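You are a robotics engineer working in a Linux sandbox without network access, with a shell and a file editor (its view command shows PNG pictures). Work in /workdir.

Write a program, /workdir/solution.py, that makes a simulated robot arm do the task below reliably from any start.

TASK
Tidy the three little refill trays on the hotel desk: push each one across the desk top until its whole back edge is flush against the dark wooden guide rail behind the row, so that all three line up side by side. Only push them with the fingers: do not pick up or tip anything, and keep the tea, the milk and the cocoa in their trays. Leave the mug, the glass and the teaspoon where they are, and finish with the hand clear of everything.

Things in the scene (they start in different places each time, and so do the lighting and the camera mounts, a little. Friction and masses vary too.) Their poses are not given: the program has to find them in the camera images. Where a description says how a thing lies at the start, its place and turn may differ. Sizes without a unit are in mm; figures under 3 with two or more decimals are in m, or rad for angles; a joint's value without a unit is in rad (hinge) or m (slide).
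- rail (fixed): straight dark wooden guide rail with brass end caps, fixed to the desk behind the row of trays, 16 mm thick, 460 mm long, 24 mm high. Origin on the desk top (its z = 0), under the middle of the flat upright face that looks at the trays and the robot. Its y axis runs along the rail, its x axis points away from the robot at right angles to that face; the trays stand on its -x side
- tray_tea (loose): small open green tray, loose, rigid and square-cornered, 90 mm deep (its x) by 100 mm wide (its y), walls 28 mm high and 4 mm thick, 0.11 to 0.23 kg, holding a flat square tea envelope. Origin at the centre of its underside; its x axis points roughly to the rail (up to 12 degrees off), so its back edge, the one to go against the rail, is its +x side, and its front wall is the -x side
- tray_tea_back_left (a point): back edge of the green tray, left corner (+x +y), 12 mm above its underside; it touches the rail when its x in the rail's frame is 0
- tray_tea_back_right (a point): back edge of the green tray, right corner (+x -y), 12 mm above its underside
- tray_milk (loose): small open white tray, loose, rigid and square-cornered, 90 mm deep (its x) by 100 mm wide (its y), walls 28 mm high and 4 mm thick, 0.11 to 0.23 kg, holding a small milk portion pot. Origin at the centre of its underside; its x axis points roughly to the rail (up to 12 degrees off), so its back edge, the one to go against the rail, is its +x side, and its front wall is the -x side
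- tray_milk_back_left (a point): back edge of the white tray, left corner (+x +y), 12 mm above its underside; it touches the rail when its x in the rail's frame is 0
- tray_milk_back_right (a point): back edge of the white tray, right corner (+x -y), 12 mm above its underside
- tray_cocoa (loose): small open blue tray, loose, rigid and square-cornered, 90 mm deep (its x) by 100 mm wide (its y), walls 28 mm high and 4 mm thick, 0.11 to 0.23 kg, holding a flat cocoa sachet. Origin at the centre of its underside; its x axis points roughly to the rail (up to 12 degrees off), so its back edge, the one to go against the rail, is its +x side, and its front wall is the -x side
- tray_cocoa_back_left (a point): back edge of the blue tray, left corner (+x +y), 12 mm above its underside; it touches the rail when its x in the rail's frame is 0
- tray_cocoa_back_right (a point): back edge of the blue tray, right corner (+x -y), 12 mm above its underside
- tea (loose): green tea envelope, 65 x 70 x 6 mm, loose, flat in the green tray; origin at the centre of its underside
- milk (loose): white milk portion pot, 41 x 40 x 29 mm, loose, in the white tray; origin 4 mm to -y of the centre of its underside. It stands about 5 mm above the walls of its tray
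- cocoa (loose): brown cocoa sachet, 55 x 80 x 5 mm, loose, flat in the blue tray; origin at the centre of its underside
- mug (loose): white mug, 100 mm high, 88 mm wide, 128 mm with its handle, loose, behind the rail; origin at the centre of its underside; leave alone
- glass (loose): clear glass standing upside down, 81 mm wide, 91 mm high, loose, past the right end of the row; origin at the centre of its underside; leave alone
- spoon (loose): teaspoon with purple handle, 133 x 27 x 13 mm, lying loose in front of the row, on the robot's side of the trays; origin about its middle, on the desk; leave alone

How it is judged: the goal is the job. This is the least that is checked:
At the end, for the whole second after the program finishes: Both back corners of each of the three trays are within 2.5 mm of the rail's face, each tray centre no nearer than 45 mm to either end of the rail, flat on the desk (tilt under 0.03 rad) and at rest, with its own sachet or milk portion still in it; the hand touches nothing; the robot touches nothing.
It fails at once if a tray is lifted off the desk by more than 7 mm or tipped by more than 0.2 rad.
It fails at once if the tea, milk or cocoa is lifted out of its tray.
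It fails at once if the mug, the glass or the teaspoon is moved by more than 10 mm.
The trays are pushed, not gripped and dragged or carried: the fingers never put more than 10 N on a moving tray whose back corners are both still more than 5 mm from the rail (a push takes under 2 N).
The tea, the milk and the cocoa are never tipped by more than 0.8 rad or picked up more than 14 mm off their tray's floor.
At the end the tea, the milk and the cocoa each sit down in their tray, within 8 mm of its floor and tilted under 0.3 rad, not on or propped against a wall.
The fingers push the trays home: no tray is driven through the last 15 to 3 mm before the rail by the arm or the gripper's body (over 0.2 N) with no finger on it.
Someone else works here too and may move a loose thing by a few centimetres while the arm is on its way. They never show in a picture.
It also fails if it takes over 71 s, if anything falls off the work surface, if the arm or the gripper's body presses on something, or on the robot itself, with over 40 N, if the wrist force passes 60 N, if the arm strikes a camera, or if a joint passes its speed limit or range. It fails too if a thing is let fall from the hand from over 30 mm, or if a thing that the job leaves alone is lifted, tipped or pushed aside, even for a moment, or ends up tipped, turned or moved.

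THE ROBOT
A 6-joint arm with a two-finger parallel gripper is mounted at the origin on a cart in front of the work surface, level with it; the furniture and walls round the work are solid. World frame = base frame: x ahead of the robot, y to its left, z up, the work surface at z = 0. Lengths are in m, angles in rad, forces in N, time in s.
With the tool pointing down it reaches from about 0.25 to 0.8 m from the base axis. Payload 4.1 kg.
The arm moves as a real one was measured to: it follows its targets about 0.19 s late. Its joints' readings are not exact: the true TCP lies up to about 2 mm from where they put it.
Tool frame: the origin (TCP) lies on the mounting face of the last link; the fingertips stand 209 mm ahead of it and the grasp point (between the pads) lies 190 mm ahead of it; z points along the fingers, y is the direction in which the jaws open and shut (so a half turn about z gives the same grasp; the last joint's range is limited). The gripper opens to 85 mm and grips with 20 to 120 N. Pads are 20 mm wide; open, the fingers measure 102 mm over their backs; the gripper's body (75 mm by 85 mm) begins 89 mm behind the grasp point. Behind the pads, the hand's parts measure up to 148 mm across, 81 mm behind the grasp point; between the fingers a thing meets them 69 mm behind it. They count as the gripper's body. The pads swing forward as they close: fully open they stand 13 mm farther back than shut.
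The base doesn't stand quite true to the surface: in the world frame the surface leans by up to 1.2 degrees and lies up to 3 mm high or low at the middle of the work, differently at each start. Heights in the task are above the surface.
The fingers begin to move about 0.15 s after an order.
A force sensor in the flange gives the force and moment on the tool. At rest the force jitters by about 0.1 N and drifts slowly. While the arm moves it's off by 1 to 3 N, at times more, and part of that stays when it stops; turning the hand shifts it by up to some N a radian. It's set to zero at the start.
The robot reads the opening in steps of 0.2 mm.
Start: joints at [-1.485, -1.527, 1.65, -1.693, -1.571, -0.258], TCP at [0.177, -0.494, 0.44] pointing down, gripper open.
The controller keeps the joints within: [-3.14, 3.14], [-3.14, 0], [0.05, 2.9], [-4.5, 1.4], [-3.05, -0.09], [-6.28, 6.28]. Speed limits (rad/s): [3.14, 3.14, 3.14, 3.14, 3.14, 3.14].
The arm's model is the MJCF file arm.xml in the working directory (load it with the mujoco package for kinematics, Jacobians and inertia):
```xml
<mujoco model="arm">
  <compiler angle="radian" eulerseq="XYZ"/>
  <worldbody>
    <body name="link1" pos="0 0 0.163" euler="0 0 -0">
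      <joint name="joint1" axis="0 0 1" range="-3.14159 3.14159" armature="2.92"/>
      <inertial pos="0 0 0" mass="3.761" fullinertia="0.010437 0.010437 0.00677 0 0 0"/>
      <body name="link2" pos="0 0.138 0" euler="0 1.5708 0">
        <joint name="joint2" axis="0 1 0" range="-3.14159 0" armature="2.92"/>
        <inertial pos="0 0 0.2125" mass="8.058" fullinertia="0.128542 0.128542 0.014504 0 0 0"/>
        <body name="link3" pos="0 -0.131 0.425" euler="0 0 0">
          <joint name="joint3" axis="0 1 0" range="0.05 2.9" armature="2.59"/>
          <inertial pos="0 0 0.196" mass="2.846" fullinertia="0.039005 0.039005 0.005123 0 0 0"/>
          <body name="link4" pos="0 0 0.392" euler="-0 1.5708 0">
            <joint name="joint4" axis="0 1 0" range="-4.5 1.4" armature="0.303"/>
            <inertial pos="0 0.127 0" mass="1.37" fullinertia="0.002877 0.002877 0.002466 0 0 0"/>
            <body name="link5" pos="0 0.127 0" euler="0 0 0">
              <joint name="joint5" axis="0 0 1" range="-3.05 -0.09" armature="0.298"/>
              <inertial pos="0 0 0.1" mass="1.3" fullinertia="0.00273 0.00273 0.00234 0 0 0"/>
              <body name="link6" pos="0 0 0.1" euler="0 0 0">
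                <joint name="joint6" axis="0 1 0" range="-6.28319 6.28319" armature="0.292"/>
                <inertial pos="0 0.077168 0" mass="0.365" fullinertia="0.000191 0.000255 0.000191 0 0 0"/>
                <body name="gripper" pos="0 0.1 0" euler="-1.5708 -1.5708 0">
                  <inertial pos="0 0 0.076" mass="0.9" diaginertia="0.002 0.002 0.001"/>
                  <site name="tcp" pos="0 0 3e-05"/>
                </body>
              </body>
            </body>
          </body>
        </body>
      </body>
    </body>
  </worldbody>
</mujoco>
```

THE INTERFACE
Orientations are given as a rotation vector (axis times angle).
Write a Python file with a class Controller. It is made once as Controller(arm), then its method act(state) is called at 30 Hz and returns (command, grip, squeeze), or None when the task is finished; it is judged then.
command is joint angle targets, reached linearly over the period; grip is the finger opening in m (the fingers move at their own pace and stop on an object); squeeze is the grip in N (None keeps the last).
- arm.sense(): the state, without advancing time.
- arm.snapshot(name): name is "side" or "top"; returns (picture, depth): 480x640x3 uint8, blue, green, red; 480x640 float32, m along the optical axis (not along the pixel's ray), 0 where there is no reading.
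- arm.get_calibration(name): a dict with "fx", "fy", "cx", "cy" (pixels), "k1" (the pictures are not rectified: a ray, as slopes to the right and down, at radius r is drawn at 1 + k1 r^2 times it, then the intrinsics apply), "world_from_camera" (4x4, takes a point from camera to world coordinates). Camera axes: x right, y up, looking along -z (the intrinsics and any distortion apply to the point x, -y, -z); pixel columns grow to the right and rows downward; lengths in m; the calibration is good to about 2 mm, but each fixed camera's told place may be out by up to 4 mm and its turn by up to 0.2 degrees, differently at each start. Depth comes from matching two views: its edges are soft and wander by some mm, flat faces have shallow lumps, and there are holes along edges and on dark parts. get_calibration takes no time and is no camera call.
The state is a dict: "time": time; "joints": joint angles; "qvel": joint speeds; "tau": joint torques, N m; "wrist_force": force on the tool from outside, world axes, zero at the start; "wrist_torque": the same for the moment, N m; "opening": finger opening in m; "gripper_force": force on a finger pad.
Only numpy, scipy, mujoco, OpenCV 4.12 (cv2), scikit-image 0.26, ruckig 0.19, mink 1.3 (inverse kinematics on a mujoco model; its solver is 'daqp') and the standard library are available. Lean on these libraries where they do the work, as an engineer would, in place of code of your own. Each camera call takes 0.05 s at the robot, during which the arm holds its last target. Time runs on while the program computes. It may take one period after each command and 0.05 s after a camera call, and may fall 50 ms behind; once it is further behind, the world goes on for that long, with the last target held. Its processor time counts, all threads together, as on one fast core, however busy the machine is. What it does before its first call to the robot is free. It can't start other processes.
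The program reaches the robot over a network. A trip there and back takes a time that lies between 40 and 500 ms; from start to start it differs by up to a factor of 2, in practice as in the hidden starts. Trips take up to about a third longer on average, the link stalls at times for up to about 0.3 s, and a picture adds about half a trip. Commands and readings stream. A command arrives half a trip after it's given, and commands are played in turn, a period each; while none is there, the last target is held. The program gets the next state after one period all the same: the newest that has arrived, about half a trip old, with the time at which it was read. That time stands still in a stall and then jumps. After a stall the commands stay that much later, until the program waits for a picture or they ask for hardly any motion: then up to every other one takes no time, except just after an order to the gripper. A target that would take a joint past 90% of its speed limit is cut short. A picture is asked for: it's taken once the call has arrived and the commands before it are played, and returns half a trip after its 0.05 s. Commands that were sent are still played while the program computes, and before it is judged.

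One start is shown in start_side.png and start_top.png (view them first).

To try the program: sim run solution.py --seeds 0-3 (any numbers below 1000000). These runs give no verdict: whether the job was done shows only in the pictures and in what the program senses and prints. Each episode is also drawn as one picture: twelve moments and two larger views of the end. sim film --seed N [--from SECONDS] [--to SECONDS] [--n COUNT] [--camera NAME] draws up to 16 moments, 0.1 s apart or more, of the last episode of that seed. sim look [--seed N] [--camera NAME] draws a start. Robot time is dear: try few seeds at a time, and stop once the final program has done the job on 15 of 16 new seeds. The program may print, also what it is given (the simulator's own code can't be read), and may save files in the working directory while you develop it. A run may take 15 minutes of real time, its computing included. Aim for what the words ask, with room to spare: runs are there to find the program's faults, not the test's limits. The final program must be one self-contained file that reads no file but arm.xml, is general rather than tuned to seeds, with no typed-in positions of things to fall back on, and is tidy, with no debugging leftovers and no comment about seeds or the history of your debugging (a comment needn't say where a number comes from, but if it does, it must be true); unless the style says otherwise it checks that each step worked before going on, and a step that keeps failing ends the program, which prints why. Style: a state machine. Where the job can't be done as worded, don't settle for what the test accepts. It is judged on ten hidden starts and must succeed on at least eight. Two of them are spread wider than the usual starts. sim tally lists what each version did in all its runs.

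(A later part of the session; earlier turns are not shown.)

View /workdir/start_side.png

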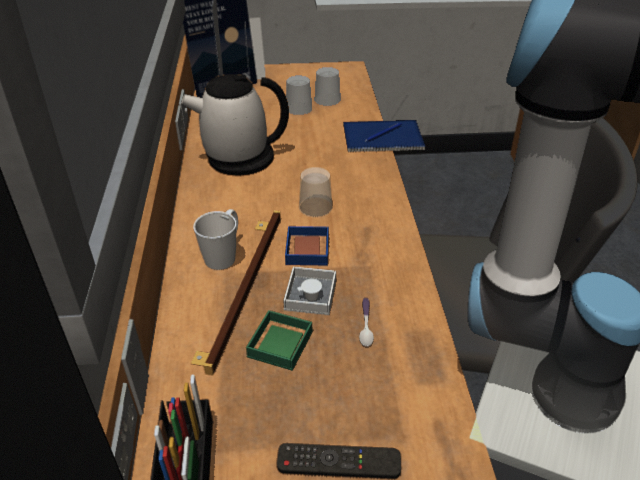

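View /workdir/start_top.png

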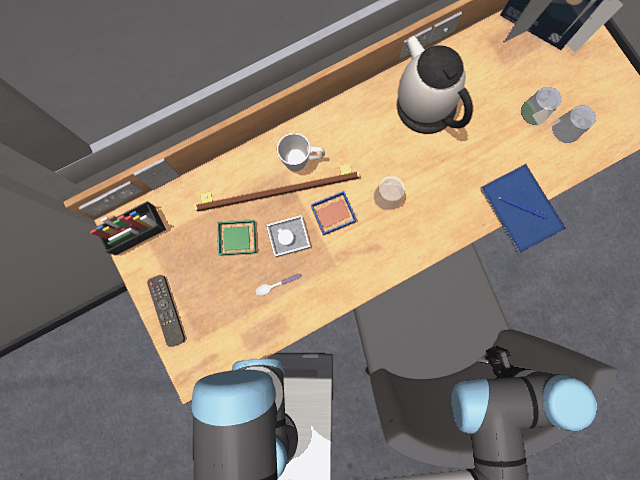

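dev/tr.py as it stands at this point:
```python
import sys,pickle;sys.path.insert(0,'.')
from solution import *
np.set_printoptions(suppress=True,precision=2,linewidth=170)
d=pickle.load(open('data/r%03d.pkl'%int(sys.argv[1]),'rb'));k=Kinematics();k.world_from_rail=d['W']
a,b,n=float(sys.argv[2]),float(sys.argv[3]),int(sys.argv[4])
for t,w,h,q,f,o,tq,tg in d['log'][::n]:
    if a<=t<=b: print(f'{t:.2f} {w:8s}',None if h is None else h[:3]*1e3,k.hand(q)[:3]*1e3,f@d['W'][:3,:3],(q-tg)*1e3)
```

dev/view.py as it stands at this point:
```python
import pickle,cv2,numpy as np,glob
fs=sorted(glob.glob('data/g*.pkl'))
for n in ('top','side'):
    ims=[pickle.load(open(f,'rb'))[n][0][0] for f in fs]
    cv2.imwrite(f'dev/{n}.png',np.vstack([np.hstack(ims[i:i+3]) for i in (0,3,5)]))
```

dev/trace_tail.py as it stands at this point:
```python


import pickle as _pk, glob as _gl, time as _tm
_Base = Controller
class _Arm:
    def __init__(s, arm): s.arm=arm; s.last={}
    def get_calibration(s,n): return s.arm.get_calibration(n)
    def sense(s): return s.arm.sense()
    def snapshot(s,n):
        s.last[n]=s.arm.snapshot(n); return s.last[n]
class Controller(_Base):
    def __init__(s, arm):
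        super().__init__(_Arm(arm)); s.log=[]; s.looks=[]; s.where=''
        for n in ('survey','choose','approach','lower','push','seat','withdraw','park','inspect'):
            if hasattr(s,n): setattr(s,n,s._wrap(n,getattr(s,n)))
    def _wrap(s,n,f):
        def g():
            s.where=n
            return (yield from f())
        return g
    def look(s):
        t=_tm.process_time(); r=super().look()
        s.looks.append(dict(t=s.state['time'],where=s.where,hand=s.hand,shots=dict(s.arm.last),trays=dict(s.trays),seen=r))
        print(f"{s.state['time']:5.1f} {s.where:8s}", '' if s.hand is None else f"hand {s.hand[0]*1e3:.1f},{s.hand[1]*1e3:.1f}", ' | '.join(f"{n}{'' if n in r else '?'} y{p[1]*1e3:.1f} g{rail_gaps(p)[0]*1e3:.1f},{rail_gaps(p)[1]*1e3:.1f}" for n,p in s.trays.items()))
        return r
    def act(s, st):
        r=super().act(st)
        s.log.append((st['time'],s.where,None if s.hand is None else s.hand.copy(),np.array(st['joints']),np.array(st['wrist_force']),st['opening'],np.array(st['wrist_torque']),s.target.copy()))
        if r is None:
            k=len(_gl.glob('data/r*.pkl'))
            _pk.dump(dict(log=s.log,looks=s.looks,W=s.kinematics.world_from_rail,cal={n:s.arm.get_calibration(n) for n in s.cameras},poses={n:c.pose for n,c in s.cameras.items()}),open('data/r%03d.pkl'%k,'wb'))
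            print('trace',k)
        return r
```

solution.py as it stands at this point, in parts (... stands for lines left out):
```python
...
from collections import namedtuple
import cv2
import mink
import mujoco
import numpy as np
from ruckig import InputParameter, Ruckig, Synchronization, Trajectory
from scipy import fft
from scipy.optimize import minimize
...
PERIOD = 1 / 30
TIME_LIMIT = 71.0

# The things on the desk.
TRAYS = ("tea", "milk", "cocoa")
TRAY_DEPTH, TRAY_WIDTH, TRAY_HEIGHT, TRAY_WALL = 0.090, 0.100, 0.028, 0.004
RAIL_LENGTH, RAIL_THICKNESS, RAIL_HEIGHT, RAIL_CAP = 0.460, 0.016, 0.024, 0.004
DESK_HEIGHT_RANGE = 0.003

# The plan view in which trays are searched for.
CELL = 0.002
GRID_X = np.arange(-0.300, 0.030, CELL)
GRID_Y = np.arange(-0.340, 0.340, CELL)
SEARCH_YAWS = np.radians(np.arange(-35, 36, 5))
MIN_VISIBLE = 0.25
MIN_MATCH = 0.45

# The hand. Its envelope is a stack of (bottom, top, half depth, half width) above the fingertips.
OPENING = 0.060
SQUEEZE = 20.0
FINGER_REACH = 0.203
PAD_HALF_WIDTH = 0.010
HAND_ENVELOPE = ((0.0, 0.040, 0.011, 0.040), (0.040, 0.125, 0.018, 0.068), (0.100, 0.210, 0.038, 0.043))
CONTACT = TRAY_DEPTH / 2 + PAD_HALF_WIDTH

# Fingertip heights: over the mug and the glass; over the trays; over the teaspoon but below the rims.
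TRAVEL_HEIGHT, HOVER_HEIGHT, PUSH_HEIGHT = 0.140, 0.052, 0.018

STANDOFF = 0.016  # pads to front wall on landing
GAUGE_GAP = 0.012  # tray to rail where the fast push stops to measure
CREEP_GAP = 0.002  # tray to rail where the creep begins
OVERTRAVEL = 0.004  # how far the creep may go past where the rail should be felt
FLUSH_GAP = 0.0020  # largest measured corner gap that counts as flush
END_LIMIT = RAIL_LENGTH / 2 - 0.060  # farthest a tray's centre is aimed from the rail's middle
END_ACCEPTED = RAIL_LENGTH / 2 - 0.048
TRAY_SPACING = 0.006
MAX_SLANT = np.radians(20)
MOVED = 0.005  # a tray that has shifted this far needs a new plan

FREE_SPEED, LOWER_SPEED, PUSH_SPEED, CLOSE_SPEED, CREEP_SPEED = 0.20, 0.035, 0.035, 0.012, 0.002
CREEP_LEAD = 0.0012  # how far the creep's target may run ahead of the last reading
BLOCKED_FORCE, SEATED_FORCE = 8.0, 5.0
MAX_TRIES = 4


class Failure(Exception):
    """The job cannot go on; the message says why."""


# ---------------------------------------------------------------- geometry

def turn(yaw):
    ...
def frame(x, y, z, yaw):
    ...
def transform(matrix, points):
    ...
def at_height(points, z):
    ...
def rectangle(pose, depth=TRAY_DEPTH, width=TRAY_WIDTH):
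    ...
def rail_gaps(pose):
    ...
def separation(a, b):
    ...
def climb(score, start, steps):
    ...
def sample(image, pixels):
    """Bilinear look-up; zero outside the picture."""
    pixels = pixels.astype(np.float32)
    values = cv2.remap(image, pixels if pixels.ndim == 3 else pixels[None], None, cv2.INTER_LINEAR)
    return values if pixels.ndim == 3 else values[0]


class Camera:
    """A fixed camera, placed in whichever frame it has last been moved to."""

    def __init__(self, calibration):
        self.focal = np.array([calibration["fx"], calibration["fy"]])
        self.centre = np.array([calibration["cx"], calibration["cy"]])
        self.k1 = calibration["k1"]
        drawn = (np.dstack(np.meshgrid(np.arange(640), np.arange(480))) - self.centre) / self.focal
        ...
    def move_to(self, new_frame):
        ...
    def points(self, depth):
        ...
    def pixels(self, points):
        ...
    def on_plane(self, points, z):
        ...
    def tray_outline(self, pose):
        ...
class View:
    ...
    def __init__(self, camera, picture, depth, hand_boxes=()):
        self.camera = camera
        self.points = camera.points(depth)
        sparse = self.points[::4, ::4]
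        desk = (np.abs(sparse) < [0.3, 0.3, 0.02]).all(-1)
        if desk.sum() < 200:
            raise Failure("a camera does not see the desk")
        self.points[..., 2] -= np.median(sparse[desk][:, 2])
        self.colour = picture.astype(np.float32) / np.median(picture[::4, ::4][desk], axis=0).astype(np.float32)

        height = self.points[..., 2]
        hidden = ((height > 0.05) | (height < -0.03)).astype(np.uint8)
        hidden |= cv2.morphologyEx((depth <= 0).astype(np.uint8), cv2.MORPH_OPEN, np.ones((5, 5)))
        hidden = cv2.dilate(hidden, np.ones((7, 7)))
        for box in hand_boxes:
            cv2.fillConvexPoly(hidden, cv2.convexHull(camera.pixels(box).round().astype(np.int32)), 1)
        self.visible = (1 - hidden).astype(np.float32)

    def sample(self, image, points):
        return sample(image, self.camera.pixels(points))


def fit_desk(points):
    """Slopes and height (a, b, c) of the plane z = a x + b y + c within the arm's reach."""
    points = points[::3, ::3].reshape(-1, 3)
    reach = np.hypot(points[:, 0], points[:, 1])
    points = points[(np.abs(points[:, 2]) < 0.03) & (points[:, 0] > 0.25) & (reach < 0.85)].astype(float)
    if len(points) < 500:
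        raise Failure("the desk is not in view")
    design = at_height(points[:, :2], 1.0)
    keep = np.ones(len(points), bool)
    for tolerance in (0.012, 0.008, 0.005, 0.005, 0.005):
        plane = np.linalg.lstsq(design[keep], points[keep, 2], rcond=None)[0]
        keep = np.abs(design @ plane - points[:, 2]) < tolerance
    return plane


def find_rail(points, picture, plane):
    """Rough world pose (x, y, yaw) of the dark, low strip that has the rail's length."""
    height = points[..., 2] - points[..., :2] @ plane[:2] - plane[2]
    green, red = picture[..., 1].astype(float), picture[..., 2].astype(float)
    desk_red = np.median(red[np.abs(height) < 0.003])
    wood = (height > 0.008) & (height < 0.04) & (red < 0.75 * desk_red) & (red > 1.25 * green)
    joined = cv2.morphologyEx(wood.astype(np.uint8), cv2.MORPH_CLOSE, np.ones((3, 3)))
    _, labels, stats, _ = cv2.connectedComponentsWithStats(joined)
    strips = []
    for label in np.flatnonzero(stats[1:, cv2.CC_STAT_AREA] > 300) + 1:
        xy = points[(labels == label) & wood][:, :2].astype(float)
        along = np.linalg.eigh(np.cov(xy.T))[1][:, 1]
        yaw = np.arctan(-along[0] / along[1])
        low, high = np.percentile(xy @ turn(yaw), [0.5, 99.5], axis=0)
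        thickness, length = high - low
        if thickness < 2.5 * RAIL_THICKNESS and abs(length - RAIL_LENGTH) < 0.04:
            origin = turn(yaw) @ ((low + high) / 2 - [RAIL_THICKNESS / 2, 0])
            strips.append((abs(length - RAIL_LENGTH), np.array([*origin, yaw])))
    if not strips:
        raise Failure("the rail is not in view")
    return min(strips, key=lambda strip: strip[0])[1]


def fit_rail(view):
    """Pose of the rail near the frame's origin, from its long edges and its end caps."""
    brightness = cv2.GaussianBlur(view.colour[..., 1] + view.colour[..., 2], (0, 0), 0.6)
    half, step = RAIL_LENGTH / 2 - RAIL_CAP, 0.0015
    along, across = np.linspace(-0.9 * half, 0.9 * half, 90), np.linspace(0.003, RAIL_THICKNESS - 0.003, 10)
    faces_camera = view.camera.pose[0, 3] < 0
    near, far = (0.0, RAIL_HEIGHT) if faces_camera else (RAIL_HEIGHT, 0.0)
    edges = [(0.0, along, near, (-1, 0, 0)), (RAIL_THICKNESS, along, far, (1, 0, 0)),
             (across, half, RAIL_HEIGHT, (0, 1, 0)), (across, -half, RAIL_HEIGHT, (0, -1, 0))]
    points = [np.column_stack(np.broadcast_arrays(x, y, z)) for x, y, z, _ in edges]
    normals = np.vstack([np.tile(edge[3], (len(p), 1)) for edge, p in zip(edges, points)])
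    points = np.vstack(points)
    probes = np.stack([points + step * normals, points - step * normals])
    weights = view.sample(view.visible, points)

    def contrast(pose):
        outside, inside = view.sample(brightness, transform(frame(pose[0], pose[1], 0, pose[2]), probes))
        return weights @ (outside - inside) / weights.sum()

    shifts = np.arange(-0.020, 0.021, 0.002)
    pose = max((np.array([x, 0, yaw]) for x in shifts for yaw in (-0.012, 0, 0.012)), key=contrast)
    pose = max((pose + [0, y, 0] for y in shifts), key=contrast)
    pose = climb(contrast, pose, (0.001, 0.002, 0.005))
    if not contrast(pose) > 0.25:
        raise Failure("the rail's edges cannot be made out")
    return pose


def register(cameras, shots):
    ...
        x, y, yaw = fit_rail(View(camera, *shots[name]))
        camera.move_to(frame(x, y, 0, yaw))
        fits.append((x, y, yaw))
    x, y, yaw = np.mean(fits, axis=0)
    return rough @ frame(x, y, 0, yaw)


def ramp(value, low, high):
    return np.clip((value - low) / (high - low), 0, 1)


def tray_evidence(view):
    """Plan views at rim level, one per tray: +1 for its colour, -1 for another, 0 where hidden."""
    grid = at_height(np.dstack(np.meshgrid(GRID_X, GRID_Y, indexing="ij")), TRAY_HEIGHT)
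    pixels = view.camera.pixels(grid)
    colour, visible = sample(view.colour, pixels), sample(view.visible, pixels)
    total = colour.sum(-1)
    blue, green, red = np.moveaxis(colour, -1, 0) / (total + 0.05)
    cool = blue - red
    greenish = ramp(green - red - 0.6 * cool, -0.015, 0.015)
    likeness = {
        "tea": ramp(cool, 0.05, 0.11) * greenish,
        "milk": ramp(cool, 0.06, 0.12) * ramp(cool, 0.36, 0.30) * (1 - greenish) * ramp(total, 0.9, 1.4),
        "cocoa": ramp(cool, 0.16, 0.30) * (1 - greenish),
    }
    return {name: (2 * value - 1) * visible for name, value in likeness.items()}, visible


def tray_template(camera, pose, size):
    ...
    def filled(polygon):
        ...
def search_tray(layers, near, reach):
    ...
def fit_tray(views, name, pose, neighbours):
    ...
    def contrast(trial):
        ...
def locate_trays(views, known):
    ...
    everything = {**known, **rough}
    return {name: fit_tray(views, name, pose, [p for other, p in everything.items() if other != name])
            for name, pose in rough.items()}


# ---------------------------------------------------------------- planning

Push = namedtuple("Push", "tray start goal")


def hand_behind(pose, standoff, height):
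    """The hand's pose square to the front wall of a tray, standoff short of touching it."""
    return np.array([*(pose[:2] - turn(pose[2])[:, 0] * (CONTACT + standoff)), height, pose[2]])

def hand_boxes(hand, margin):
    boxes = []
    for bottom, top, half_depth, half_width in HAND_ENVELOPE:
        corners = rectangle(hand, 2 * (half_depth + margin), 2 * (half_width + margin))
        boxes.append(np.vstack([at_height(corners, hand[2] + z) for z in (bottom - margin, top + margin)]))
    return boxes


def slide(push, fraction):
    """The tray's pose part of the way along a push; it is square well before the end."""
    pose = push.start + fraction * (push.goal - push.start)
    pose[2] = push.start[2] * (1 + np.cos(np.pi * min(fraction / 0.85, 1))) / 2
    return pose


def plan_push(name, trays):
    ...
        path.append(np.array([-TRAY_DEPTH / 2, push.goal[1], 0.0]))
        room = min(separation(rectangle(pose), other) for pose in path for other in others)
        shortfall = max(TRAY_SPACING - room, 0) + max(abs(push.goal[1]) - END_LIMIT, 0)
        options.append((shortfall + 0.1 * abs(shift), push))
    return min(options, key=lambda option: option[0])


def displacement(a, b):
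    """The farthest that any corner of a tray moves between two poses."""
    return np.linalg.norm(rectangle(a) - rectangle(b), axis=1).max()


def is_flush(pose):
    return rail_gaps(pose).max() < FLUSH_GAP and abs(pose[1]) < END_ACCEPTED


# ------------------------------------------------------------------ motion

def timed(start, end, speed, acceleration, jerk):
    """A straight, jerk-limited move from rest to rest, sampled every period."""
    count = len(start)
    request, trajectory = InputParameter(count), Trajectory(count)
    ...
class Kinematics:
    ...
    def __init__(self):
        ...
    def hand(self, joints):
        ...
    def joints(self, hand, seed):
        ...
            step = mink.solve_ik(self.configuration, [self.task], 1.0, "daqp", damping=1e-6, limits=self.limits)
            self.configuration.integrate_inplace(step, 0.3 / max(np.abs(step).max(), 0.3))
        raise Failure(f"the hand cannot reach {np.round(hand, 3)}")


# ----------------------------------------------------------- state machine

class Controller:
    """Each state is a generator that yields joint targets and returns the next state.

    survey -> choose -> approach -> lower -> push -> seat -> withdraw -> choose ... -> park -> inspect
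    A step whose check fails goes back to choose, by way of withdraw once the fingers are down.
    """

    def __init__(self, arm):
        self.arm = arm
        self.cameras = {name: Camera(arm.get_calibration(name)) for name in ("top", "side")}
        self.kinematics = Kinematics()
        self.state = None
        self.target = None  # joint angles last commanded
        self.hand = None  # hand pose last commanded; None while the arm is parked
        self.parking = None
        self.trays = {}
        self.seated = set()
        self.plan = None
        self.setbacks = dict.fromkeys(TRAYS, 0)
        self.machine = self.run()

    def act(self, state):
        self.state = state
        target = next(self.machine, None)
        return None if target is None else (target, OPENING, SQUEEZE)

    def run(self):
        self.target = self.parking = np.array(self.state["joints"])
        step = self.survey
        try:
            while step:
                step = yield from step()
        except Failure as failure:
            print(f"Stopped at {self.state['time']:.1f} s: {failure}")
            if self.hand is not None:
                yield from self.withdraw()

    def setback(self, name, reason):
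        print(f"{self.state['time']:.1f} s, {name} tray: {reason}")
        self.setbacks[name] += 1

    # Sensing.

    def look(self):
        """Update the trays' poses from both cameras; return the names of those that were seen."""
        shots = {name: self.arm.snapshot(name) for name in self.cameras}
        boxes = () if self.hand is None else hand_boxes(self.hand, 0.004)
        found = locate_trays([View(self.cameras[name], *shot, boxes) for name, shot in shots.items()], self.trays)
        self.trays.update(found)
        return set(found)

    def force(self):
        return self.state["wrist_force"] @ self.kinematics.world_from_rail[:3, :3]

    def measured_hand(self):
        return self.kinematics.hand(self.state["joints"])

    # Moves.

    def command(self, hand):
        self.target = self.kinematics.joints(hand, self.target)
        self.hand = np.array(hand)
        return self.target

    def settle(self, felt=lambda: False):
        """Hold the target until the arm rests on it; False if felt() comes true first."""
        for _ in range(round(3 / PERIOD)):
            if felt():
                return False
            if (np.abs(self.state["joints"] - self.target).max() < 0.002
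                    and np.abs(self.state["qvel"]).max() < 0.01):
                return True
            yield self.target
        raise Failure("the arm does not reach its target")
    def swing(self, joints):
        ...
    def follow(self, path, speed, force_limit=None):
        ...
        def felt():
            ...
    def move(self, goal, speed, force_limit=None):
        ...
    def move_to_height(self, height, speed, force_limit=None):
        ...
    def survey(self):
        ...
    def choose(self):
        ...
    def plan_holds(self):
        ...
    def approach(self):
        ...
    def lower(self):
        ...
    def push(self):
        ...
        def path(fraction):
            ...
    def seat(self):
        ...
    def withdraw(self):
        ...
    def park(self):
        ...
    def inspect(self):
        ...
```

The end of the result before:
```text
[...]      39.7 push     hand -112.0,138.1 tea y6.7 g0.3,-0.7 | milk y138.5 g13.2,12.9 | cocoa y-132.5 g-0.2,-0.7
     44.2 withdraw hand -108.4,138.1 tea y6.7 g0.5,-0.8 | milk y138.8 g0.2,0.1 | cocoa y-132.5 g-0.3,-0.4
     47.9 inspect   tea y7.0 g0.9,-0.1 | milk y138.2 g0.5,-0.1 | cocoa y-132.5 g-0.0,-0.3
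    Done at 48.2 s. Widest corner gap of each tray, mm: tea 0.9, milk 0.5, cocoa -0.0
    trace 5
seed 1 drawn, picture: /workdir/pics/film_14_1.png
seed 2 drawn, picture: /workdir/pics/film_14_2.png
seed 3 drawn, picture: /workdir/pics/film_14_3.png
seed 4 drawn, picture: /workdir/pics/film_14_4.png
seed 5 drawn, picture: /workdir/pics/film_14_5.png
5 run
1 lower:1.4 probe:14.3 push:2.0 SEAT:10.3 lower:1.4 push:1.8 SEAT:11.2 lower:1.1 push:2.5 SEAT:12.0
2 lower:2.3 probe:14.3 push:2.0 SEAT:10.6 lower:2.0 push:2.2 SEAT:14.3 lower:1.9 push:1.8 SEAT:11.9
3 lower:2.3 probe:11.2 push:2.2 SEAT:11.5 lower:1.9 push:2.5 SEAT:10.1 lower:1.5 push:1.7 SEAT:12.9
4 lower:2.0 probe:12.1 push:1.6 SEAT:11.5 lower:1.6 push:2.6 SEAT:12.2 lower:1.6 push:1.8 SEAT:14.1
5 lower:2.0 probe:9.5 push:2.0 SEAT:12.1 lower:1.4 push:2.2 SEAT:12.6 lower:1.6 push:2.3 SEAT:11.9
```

```bash
cd /workdir; cat > dev/diff.py <<'E'
import sys,pickle;sys.path.insert(0,'.')
from solution import *
ims=[]
for r in sys.argv[1:]:
    d=pickle.load(open('data/r%03d.pkl'%int(r),'rb'))
    c=Camera(d['cal']['top']);c.pose=d['poses']['top'];c.inverse=np.linalg.inv(c.pose)
    X,Y=np.mgrid[.2:-.33:-.0013,.36:-.44:-.0013];px=c.pixels(at_height(np.dstack([X,Y]),TRAY_HEIGHT))
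    a,b=[sample(d['looks'][i]['shots']['top'][0],px) for i in(0,-1)]
    im=b.copy();g=cv2.Canny(cv2.cvtColor(a,cv2.COLOR_BGR2GRAY),60,130);im[g>0]=im[g>0]*.3+[0,0,178]
    cv2.putText(im,r,(5,22),0,.8,(255,255,255),2);ims.append(im)
while len(ims)%3: ims.append(ims[0]*0)
cv2.imwrite('dev/o.png',np.vstack([np.hstack(ims[i:i+3]) for i in range(0,len(ims),3)]))
E
python dev/diff.py 0 1 2 3 4 5
```

View /workdir/dev/o.png

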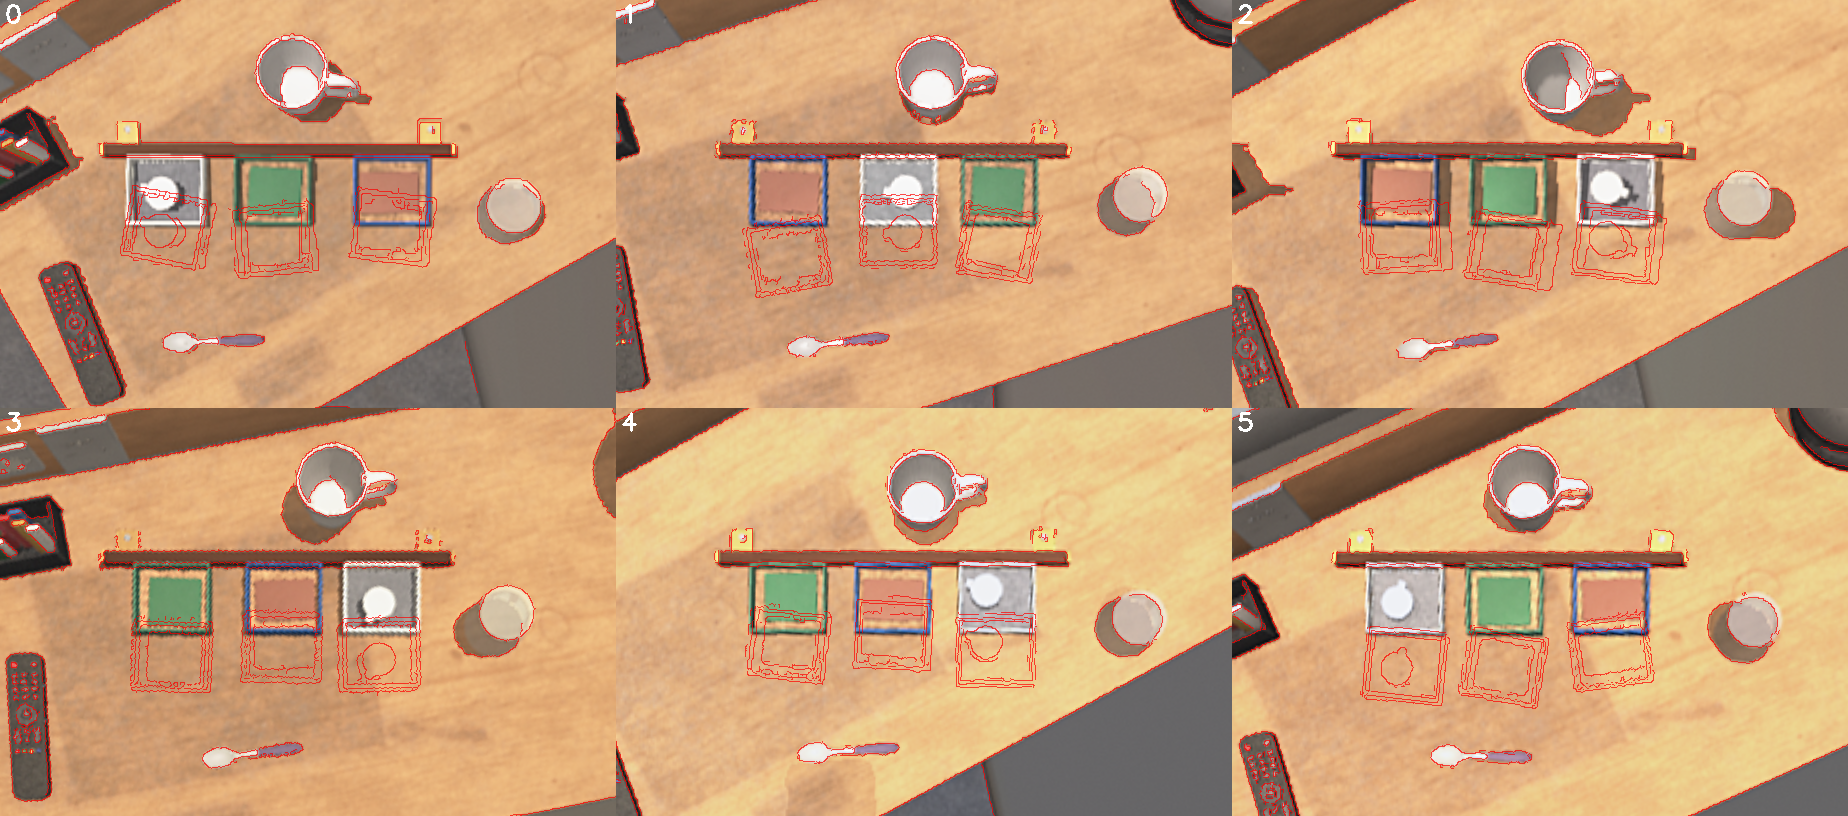

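```bash
cd /workdir; python - <<'E'
s=open('solution.py').read()
def rep(a,b):
    global s
    assert s.count(a)==1,a
    s=s.replace(a,b)
def between(a,b,new):
    global s
    i=s.index(a);j=s.index(b,i) if b else len(s);s=s[:i]+new+s[j:]

between('# The hand. Its envelope','class Failure','''# The hand. Its envelope is a stack of (bottom, top, half depth, half width) above the fingertips.
OPENING = 0.060
SQUEEZE = 20.0
FINGER_REACH = 0.203  # TCP to fingertips at that opening
PADS, LINKS, BODY = (0.0, 0.040, 0.011, 0.040), (0.040, 0.125, 0.018, 0.065), (0.100, 0.210, 0.038, 0.043)
CONTACT = TRAY_DEPTH / 2 + 0.010  # tray's centre to the hand's, with the pads on its front wall

# Fingertip heights: over the mug and the glass; over the trays; over the teaspoon but below the rims.
TRAVEL_HEIGHT, HOVER_HEIGHT, PUSH_HEIGHT = 0.140, 0.052, 0.0195

POSITION_DOUBT = 0.008  # how far the cameras and the arm may disagree
STANDOFF = 0.014  # pads to front wall on landing
GAUGE_GAP = 0.012  # tray to rail where the push stops to measure
CREEP_GAP = 0.002  # tray to rail where the creep begins
CREEP_LEAD = 0.0012  # how far the creep's target may run ahead of the last reading
FLUSH_GAP = 0.002  # widest corner gap that counts as flush, seen with the arm out of the way
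MOVED = 0.005  # a tray that has shifted this far needs a new plan
END_AIM, END_LIMIT = RAIL_LENGTH / 2 - 0.060, RAIL_LENGTH / 2 - 0.047  # for a tray's centre, either way
SPACING = 0.008  # room wanted round a moving tray and round the hand
MAX_SLANT = np.radians(25)

FREE_SPEED, BACK_SPEED, PUSH_SPEED, CLOSE_SPEED, CREEP_SPEED = 0.20, 0.05, 0.035, 0.012, 0.002
BLOCKED_FORCE, SEATED_FORCE = 8.0, 5.0
MAX_TRIES = 4
TIME_FOR_A_TRAY = 15.0


''')

between('        height = self.points[..., 2]\n','def fit_desk','''        self.hand = np.zeros(depth.shape, np.uint8)
        for box in hand_boxes:
            cv2.fillConvexPoly(self.hand, cv2.convexHull(camera.pixels(box).round().astype(np.int32)), 1)
        height = self.points[..., 2]
        holes = cv2.morphologyEx((depth <= 0).astype(np.uint8), cv2.MORPH_OPEN, np.ones((5, 5)))
        hidden = grown((height > TALL) | (height < -0.03) | holes, 3) | self.hand
        self.visible = (1 - hidden).astype(np.float32)

    def sample(self, image, points):
        return sample(image, self.camera.pixels(points))

    def obstacles(self):
        """(x, y) of points on things as tall as the mug or the glass; whatever is higher is the arm."""
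        height = self.points[..., 2]
        tall = (height > TALL) & ~grown((height > TRAVEL_HEIGHT) | self.hand, 4)
        solid = cv2.erode(tall.astype(np.uint8), np.ones((3, 3))) > 0
        xy = self.points[solid][::2, :2]
        return xy[(np.abs(xy) < 0.4).all(axis=1)]


''')
rep('''class Camera:
''','''def grown(mask, radius):
    return cv2.dilate(mask.astype(np.uint8), np.ones((2 * radius + 1,) * 2)) > 0


def ramp(value, low, high):
    return np.clip((value - low) / (high - low), 0, 1)


class Camera:
''')
rep('''def ramp(value, low, high):
    return np.clip((value - low) / (high - low), 0, 1)


def tray_evidence''','def tray_evidence')
rep("DESK_HEIGHT_RANGE = 0.003\n","DESK_HEIGHT_RANGE = 0.003\nTALL = 0.050  # higher than any tray and its contents\n")

between('    wood = (height','def fit_rail','''    low = (height > 0.008) & ~grown(height > TALL, 5)
    xy = points[low & (red < 0.75 * desk_red) & (red > 1.25 * green)][:, :2].astype(float)
    if len(xy) < 200:
        raise Failure("the rail is not in view")

    def fullest(values, span):
        """Which values lie in the interval of length span that holds the most of them."""
        ordered = np.sort(values)
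        first = ordered[np.argmax(np.searchsorted(ordered, ordered + span) - np.arange(len(ordered)))]
        return (values >= first) & (values < first + span)

    strips = (xy[fullest(xy @ turn(yaw)[:, 0], RAIL_THICKNESS + 0.008)] for yaw in np.radians(np.arange(-60, 60)))
    strip = max(strips, key=len)
    along = np.linalg.eigh(np.cov(strip.T))[1][:, 1]
    strip = strip[fullest(strip @ along, RAIL_LENGTH + 0.01)]
    along = np.linalg.eigh(np.cov(strip.T))[1][:, 1]
    yaw = np.arctan(-along[0] / along[1])
    start, end = np.percentile(strip @ turn(yaw), [1, 99], axis=0)
    if end[1] - start[1] < RAIL_LENGTH - 0.05:
        raise Failure("the rail is not in view")
    return np.array([*turn(yaw) @ ((start + end) / 2 - [RAIL_THICKNESS / 2, 0]), yaw])


''')

rep('Push = namedtuple("Push", "tray start goal")','Push = namedtuple("Push", "cost tray start goal hand_room")')
rep("in HAND_ENVELOPE:","in (PADS, LINKS, BODY):")
between('def slide(','def displacement','''def hand_room(hand, obstacles):
    """Horizontal distance from the fingers' links to the nearest obstacle, negative if it is among them."""
    local = np.abs((obstacles - hand[:2]) @ turn(hand[3]))
    return (local - LINKS[2:]).max(axis=1).min(initial=np.inf)


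def slide(start, goal, fraction):
    """A tray's pose part of the way along a push; it is square a little before the end."""
    pose = start + fraction * (goal - start)
    pose[2] = start[2] * (1 + np.cos(np.pi * min(fraction / 0.85, 1))) / 2
    return pose


def plan_push(name, trays, obstacles):
    """The straightest push that keeps off the other trays, the tall things and the rail's ends.

    A tray nearer to the rail than GAUGE_GAP is planned for as if it stood that far off,
    so that only the creep ever brings a tray into contact.
    """
    start = trays[name] - [max(GAUGE_GAP - rail_gaps(trays[name]).min(), 0), 0, 0]
    others = [rectangle(pose) for other, pose in trays.items() if other != name]
    obstacles = obstacles[np.linalg.norm(obstacles - start[:2], axis=1) < 0.2]
    x = -TRAY_DEPTH / 2 - GAUGE_GAP
    options = []
    for shift in np.linspace(-1, 1, 13) * (x - start[0]) * np.tan(MAX_SLANT):
        goal = np.array([x, start[1] + shift, 0.0])
        path = [slide(start, goal, fraction) for fraction in (0.25, 0.5, 0.75, 1.0)] + [goal + [GAUGE_GAP, 0, 0]]
        hands = [hand_behind(start, STANDOFF, 0.0)] + [hand_behind(pose, 0.0, 0.0) for pose in path]
        for_tray = min(separation(rectangle(pose), other) for pose in path for other in others)
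        for_hand = min(hand_room(hand, obstacles) for hand in hands)
        shortfall = max(SPACING - for_tray, 0) + 2 * max(SPACING - for_hand, 0) + max(abs(goal[1]) - END_AIM, 0)
        options.append(Push(shortfall + 0.1 * abs(shift), name, start, goal, for_hand))
    return min(options, key=lambda push: push.cost)


''')
rep('''def is_flush(pose):
    return rail_gaps(pose).max() < FLUSH_GAP and abs(pose[1]) < END_ACCEPTED


''','')

between('class Controller:','    def force(self)','''class Controller:
    """Each state is a generator that yields joint targets and returns the next state.

    survey -> inspect -> [choose -> approach -> lower -> push -> seat -> withdraw] x 3 -> park -> inspect

    A step whose check fails leads back to choose, by way of withdraw if the fingers are down,
    or of park and inspect if the tray is lost from view.
    """

    def __init__(self, arm):
        self.arm = arm
        self.cameras = {name: Camera(arm.get_calibration(name)) for name in ("top", "side")}
        self.kinematics = Kinematics()
        self.state = None
        self.parking = None  # joint angles at the start
        self.target = None  # joint angles last commanded
        self.hand = None  # hand pose last commanded; None while the arm is parked
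        self.trays = {}  # poses as last seen
        self.obstacles = np.empty((0, 2))
        self.seated = set()  # trays that have been felt against the rail
        self.tries = dict.fromkeys(TRAYS, 0)
        self.plan = None
        self.planned_for = {}  # the trays' poses when the plan was made
        self.machine = self.run()

    def act(self, state):
        self.state = state
        target = next(self.machine, None)
        return None if target is None else (target, OPENING, SQUEEZE)

    def run(self):
        self.target = self.parking = np.array(self.state["joints"])
        step = self.survey
        try:
            while step:
                step = yield from step()
        except Failure as failure:
            self.report(f"stopping, because {failure}")
            if self.hand is not None:
                yield from self.back_off()

    def report(self, message):
        print(f"{self.state['time']:.1f} s: {message}")

    # Sensing.

    def look(self):
        """Update the scene from both cameras, afresh if the arm is parked; return the trays seen."""
        shots = {name: self.arm.snapshot(name) for name in self.cameras}
        if self.hand is None:
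            self.trays, self.obstacles = {}, np.empty((0, 2))
        boxes = () if self.hand is None else hand_boxes(self.hand, 0.004)
        views = {name: View(self.cameras[name], *shot, boxes) for name, shot in shots.items()}
        found = locate_trays(list(views.values()), self.trays)
        self.trays.update(found)
        self.obstacles = np.vstack([self.obstacles, views["top"].obstacles()])
        return set(found)

    def plan_holds(self):
        """Whether the plan still fits what was last seen: someone may have moved things."""
        moved = [name for name in TRAYS if displacement(self.planned_for[name], self.trays[name]) > MOVED]
        if moved:
            self.report(f"the {moved[0]} tray has been moved")
            return False
        self.plan = plan_push(self.plan.tray, self.planned_for, self.obstacles)
        return self.plan.hand_room > 0

''')

between('    # States.',None,'''    def back_off(self):
        """Draw the fingers away from the tray and up over the rims."""
        if self.hand[2] < TRAY_HEIGHT:
            yield from self.move(self.hand - [*(0.008 * turn(self.hand[3])[:, 0]), 0, 0], BACK_SPEED)
        yield from self.move_to_height(max(HOVER_HEIGHT, self.hand[2]), FREE_SPEED)

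    # States.

    def survey(self):
        """Find the desk and the rail."""
        shots = {name: self.arm.snapshot(name) for name in self.cameras}
        self.kinematics.world_from_rail = register(self.cameras, shots)
        yield self.target
        return self.inspect

    def inspect(self):
        """With the arm out of the way, find all the trays; finish if each is both felt and seen flush."""
        for _ in range(MAX_TRIES):
            missing = set(TRAYS) - self.look()
            yield self.target
            if not missing:
                break
        else:
            raise Failure(f"the {min(missing)} tray cannot be found")
        self.unseat(FLUSH_GAP)
        if len(self.seated) < len(TRAYS):
            return self.choose
        for name, pose in self.trays.items():
            if abs(pose[1]) > END_LIMIT:
                raise Failure(f"the {name} tray is against the rail but could not be steered in from its end")
        gaps = ", ".join(f"{name} {1000 * rail_gaps(pose).max():.1f}" for name, pose in self.trays.items())
        self.report(f"done; widest corner gap of each tray as seen, in mm: {gaps}")
        return None

    def unseat(self, tolerance):
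        """Put back on the list any tray that is seen to stand off the rail."""
        for name in sorted(self.seated):
            if rail_gaps(self.trays[name]).max() > tolerance:
                self.report(f"the {name} tray is not flush")
                self.seated.remove(name)

    def choose(self):
        """Plan the next push: the least hemmed-in tray, and otherwise the nearest."""
        yield self.target
        self.unseat(MOVED)
        plans = [plan_push(name, self.trays, self.obstacles) for name in TRAYS if name not in self.seated]
        if not plans:
            return self.park
        here = self.measured_hand()[1]
        self.plan = min(plans, key=lambda push: push.cost + 0.01 * abs(push.start[1] - here))
        self.planned_for = dict(self.trays)
        name = self.plan.tray
        self.tries[name] += 1
        if self.plan.hand_room <= 0:
            raise Failure(f"there is no room for the hand at the {name} tray")
        if self.tries[name] > MAX_TRIES:
            raise Failure(f"{MAX_TRIES} tries did not bring the {name} tray home")
        if self.state["time"] > TIME_LIMIT - TIME_FOR_A_TRAY:
            raise Failure(f"no time is left for the {name} tray")
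        return self.approach

    def approach(self):
        """Hover over the spot in front of the tray and check that all is as planned."""
        if self.hand is None:
            above = hand_behind(self.plan.start, STANDOFF, TRAVEL_HEIGHT)
            yield from self.swing(self.kinematics.joints(above, self.target))
            self.hand = above
        yield from self.move(hand_behind(self.plan.start, STANDOFF, HOVER_HEIGHT), FREE_SPEED)
        yield from self.settle()
        if self.plan.tray not in self.look():
            self.report(f"the {self.plan.tray} tray is lost from view")
            return self.park
        return self.lower if self.plan_holds() else self.choose

    def lower(self):
        """Bring the fingertips down in front of the tray's wall and check once more."""
        yield self.target
        if not (yield from self.move_to_height(PUSH_HEIGHT, PUSH_SPEED, BLOCKED_FORCE)):
            self.report("the fingers met something on the way down")
            return self.park
        self.look()
        return self.push if self.plan_holds() else self.withdraw

    def push(self):
        """Push the tray to just short of the rail, turning it square on the way."""
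        yield self.target
        name, start, goal = self.plan.tray, self.plan.start, self.plan.goal
        run_up = STANDOFF / (STANDOFF + max(displacement(start, goal), 0.001))

        def path(fraction):
            if fraction < run_up:
                return hand_behind(start, STANDOFF * (1 - fraction / run_up), PUSH_HEIGHT)
            return hand_behind(slide(start, goal, (fraction - run_up) / (1 - run_up)), 0.0, PUSH_HEIGHT)

        if not (yield from self.follow(path, PUSH_SPEED, BLOCKED_FORCE)):
            self.report(f"the {name} tray is blocked")
            return self.withdraw
        if name not in self.look():
            self.trays[name] = goal + [POSITION_DOUBT, 0, 0]  # as near the rail as it can be
        if displacement(self.trays[name], goal) > GAUGE_GAP + POSITION_DOUBT or (
                self.trays[name][0] < goal[0] - POSITION_DOUBT):
            self.report(f"the {name} tray did not follow the fingers")
            return self.withdraw
        return self.seat

    def seat(self):
        """Close most of the measured gap, then creep on until the wrist feels the rail."""
        yield self.target
        name, forward = self.plan.tray, np.array([1.0, 0, 0, 0])
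        gap = rail_gaps(self.trays[name]).mean()
        limit = self.hand[0] + max(gap, GAUGE_GAP) + POSITION_DOUBT
        rest = self.force()[0]
        if not (yield from self.move(self.hand + forward * max(gap - CREEP_GAP, 0), CLOSE_SPEED, BLOCKED_FORCE)):
            self.report(f"the {name} tray stopped short")
            return self.withdraw
        for _ in range(round(1.5 * (limit - self.hand[0]) / CREEP_SPEED / PERIOD)):
            if rest - self.force()[0] > SEATED_FORCE:
                self.seated.add(name)
                return self.withdraw
            if self.hand[0] > limit:
                break
            keeping_up = self.hand[0] - self.measured_hand()[0] < CREEP_LEAD
            yield self.command(self.hand + forward * CREEP_SPEED * PERIOD * keeping_up)
        self.report(f"the rail was not felt behind the {name} tray")
        return self.withdraw

    def withdraw(self):
        """Leave the tray and see where things stand."""
        yield from self.back_off()
        yield from self.settle()
        self.look()
        return self.choose

    def park(self):
        """Take the hand clear of the desk and out of the cameras' way."""
        yield from self.move_to_height(TRAVEL_HEIGHT, FREE_SPEED)
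        yield from self.swing(self.parking)
        self.hand = None
        yield from self.settle()
        return self.inspect
''')
open('solution.py','w').write(s)
E
cat > dev/t4.py <<'E'
import sys,pickle,glob,time;sys.path.insert(0,'.')
from solution import *
np.set_printoptions(suppress=True,precision=1,linewidth=170)
rng=np.random.default_rng(0)
# lighting stress on the stored starts
for fn in sorted(glob.glob('data/g*.pkl')):
    d=pickle.load(open(fn,'rb'));ref=None;errs=[]
    for gain,cast,gam in [(1,(1,1,1),1),(.45,(1,1,1),1),(1.25,(1,1,1),1),(.8,(1.25,1,.85),1),(.9,(.75,1,1.1),1),(1,(1,1,1),1.3),(1,(1,1,1),.8)]:
        cams={n:Camera(d[n+'_cal']) for n in('top','side')}
        shots={n:(np.clip(255*(d[n][1][0]/255)**gam*gain*np.array(cast)+rng.normal(0,2,(480,640,3)),0,255).astype('u1'),d[n][1][1]) for n in cams}
        try:
            W=register(cams,shots);T=locate_trays([View(cams[n],*shots[n]) for n in cams],{})
            if ref is None: ref=W,T
            errs.append(f"{np.abs(W-ref[0])[:3,3].max()*1e3:.1f}/{max(displacement(T[n],ref[1][n]) for n in TRAYS)*1e3:.1f}")
        except Exception as e: errs.append(repr(e))
    print(fn,ref[0][:3,3]*1e3,errs)
# false obstacles and visibility in the stored runs
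for fn in sorted(glob.glob('data/r*.pkl')):
    d=pickle.load(open(fn,'rb'));cams={n:Camera(c) for n,c in d['cal'].items()}
    for n,c in cams.items(): c.pose=d['poses'][n];c.inverse=np.linalg.inv(c.pose)
    O=[];q=[]
    for L in d['looks']:
        bx=() if L['hand'] is None else hand_boxes(L['hand'],.004);vs=[View(cams[n],*L['shots'][n],bx) for n in cams]
        O.append(vs[0].obstacles());plans=[(v.camera,*tray_evidence(v)) for v in vs]
        q+=[search_tray([(c,e[n],v) for c,e,v in plans],p,.08)[1:] for n,p in L['trays'].items()]
    O=np.vstack(O);T=d['looks'][0]['trays'];t=time.process_time();P=[plan_push(n,T,O) for n in TRAYS]
    print(fn,len(O),'in row',((abs(O[:,1])<.24)&(O[:,0]<0)&(O[:,0]>-.3)).sum(),'room',[round(p.hand_room*1e3) if p.hand_room<1 else 999 for p in P],'min quality/seen',np.min(q,0)*100,round(time.process_time()-t,3))
E
python dev/t4.py
```

```text
data/g00.pkl [552.5  31.7   1.4] ['0.0/0.0', '0.1/0.2', '0.1/1.0', '0.1/0.4', '0.0/1.1', '0.1/1.1', '0.1/1.2']
data/g01.pkl [600.3 -29.5   2.2] ['0.0/0.0', '0.1/1.2', '0.0/1.2', '0.2/0.5', '0.2/0.3', '0.1/1.0', '0.1/1.2']
data/g02.pkl [624.8  46.9  -1.5] ['0.0/0.0', '0.1/0.3', '0.1/0.3', '0.0/0.4', '0.0/0.2', '0.0/0.5', '0.2/0.4']
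data/g03.pkl [597.9 -38.    0. ] ['0.0/0.0', '0.1/0.4', '0.1/0.6', '0.0/0.3', '0.1/0.3', '0.1/0.7', '0.1/0.5']
data/g04.pkl [586.1 -91.7  -1.8] ['0.0/0.0', '0.1/0.3', '0.0/0.4', '0.0/0.5', '0.1/0.2', '0.2/0.4', '0.1/0.5']
data/g05.pkl [662.2   9.5   0.7] ['0.0/0.0', '0.1/0.5', '0.2/0.3', '0.1/0.3', '0.1/0.5', '0.2/0.6', '0.2/0.7']
data/g06.pkl [713.5 -58.    0.1] ['0.0/0.0', '0.1/0.4', '0.1/0.3', '0.1/0.5', '0.1/0.3', '0.1/0.4', '0.2/0.4']
data/g07.pkl [554.7  29.    2.3] ['0.0/0.0', '0.1/0.3', '0.0/0.4', '0.1/0.6', '0.1/0.3', '0.1/0.3', '0.1/0.3']
data/r000.pkl 20582 in row 0 room [126, 69, 49] min quality/seen [64.4 47.9] 0.053
data/r001.pkl 17213 in row 0 room [67, 126, 999] min quality/seen [67.6 58.7] 0.047
data/r002.pkl 16313 in row 0 room [118, 60, 999] min quality/seen [67.1 53.1] 0.046
data/r003.pkl 21919 in row 0 room [82, 51, 124] min quality/seen [73.7 62.4] 0.054
data/r004.pkl 14648 in row 0 room [999, 68, 115] min quality/seen [67.2 53.1] 0.048
data/r005.pkl 19616 in row 0 room [119, 103, 73] min quality/seen [64.5 51.8] 0.05
```

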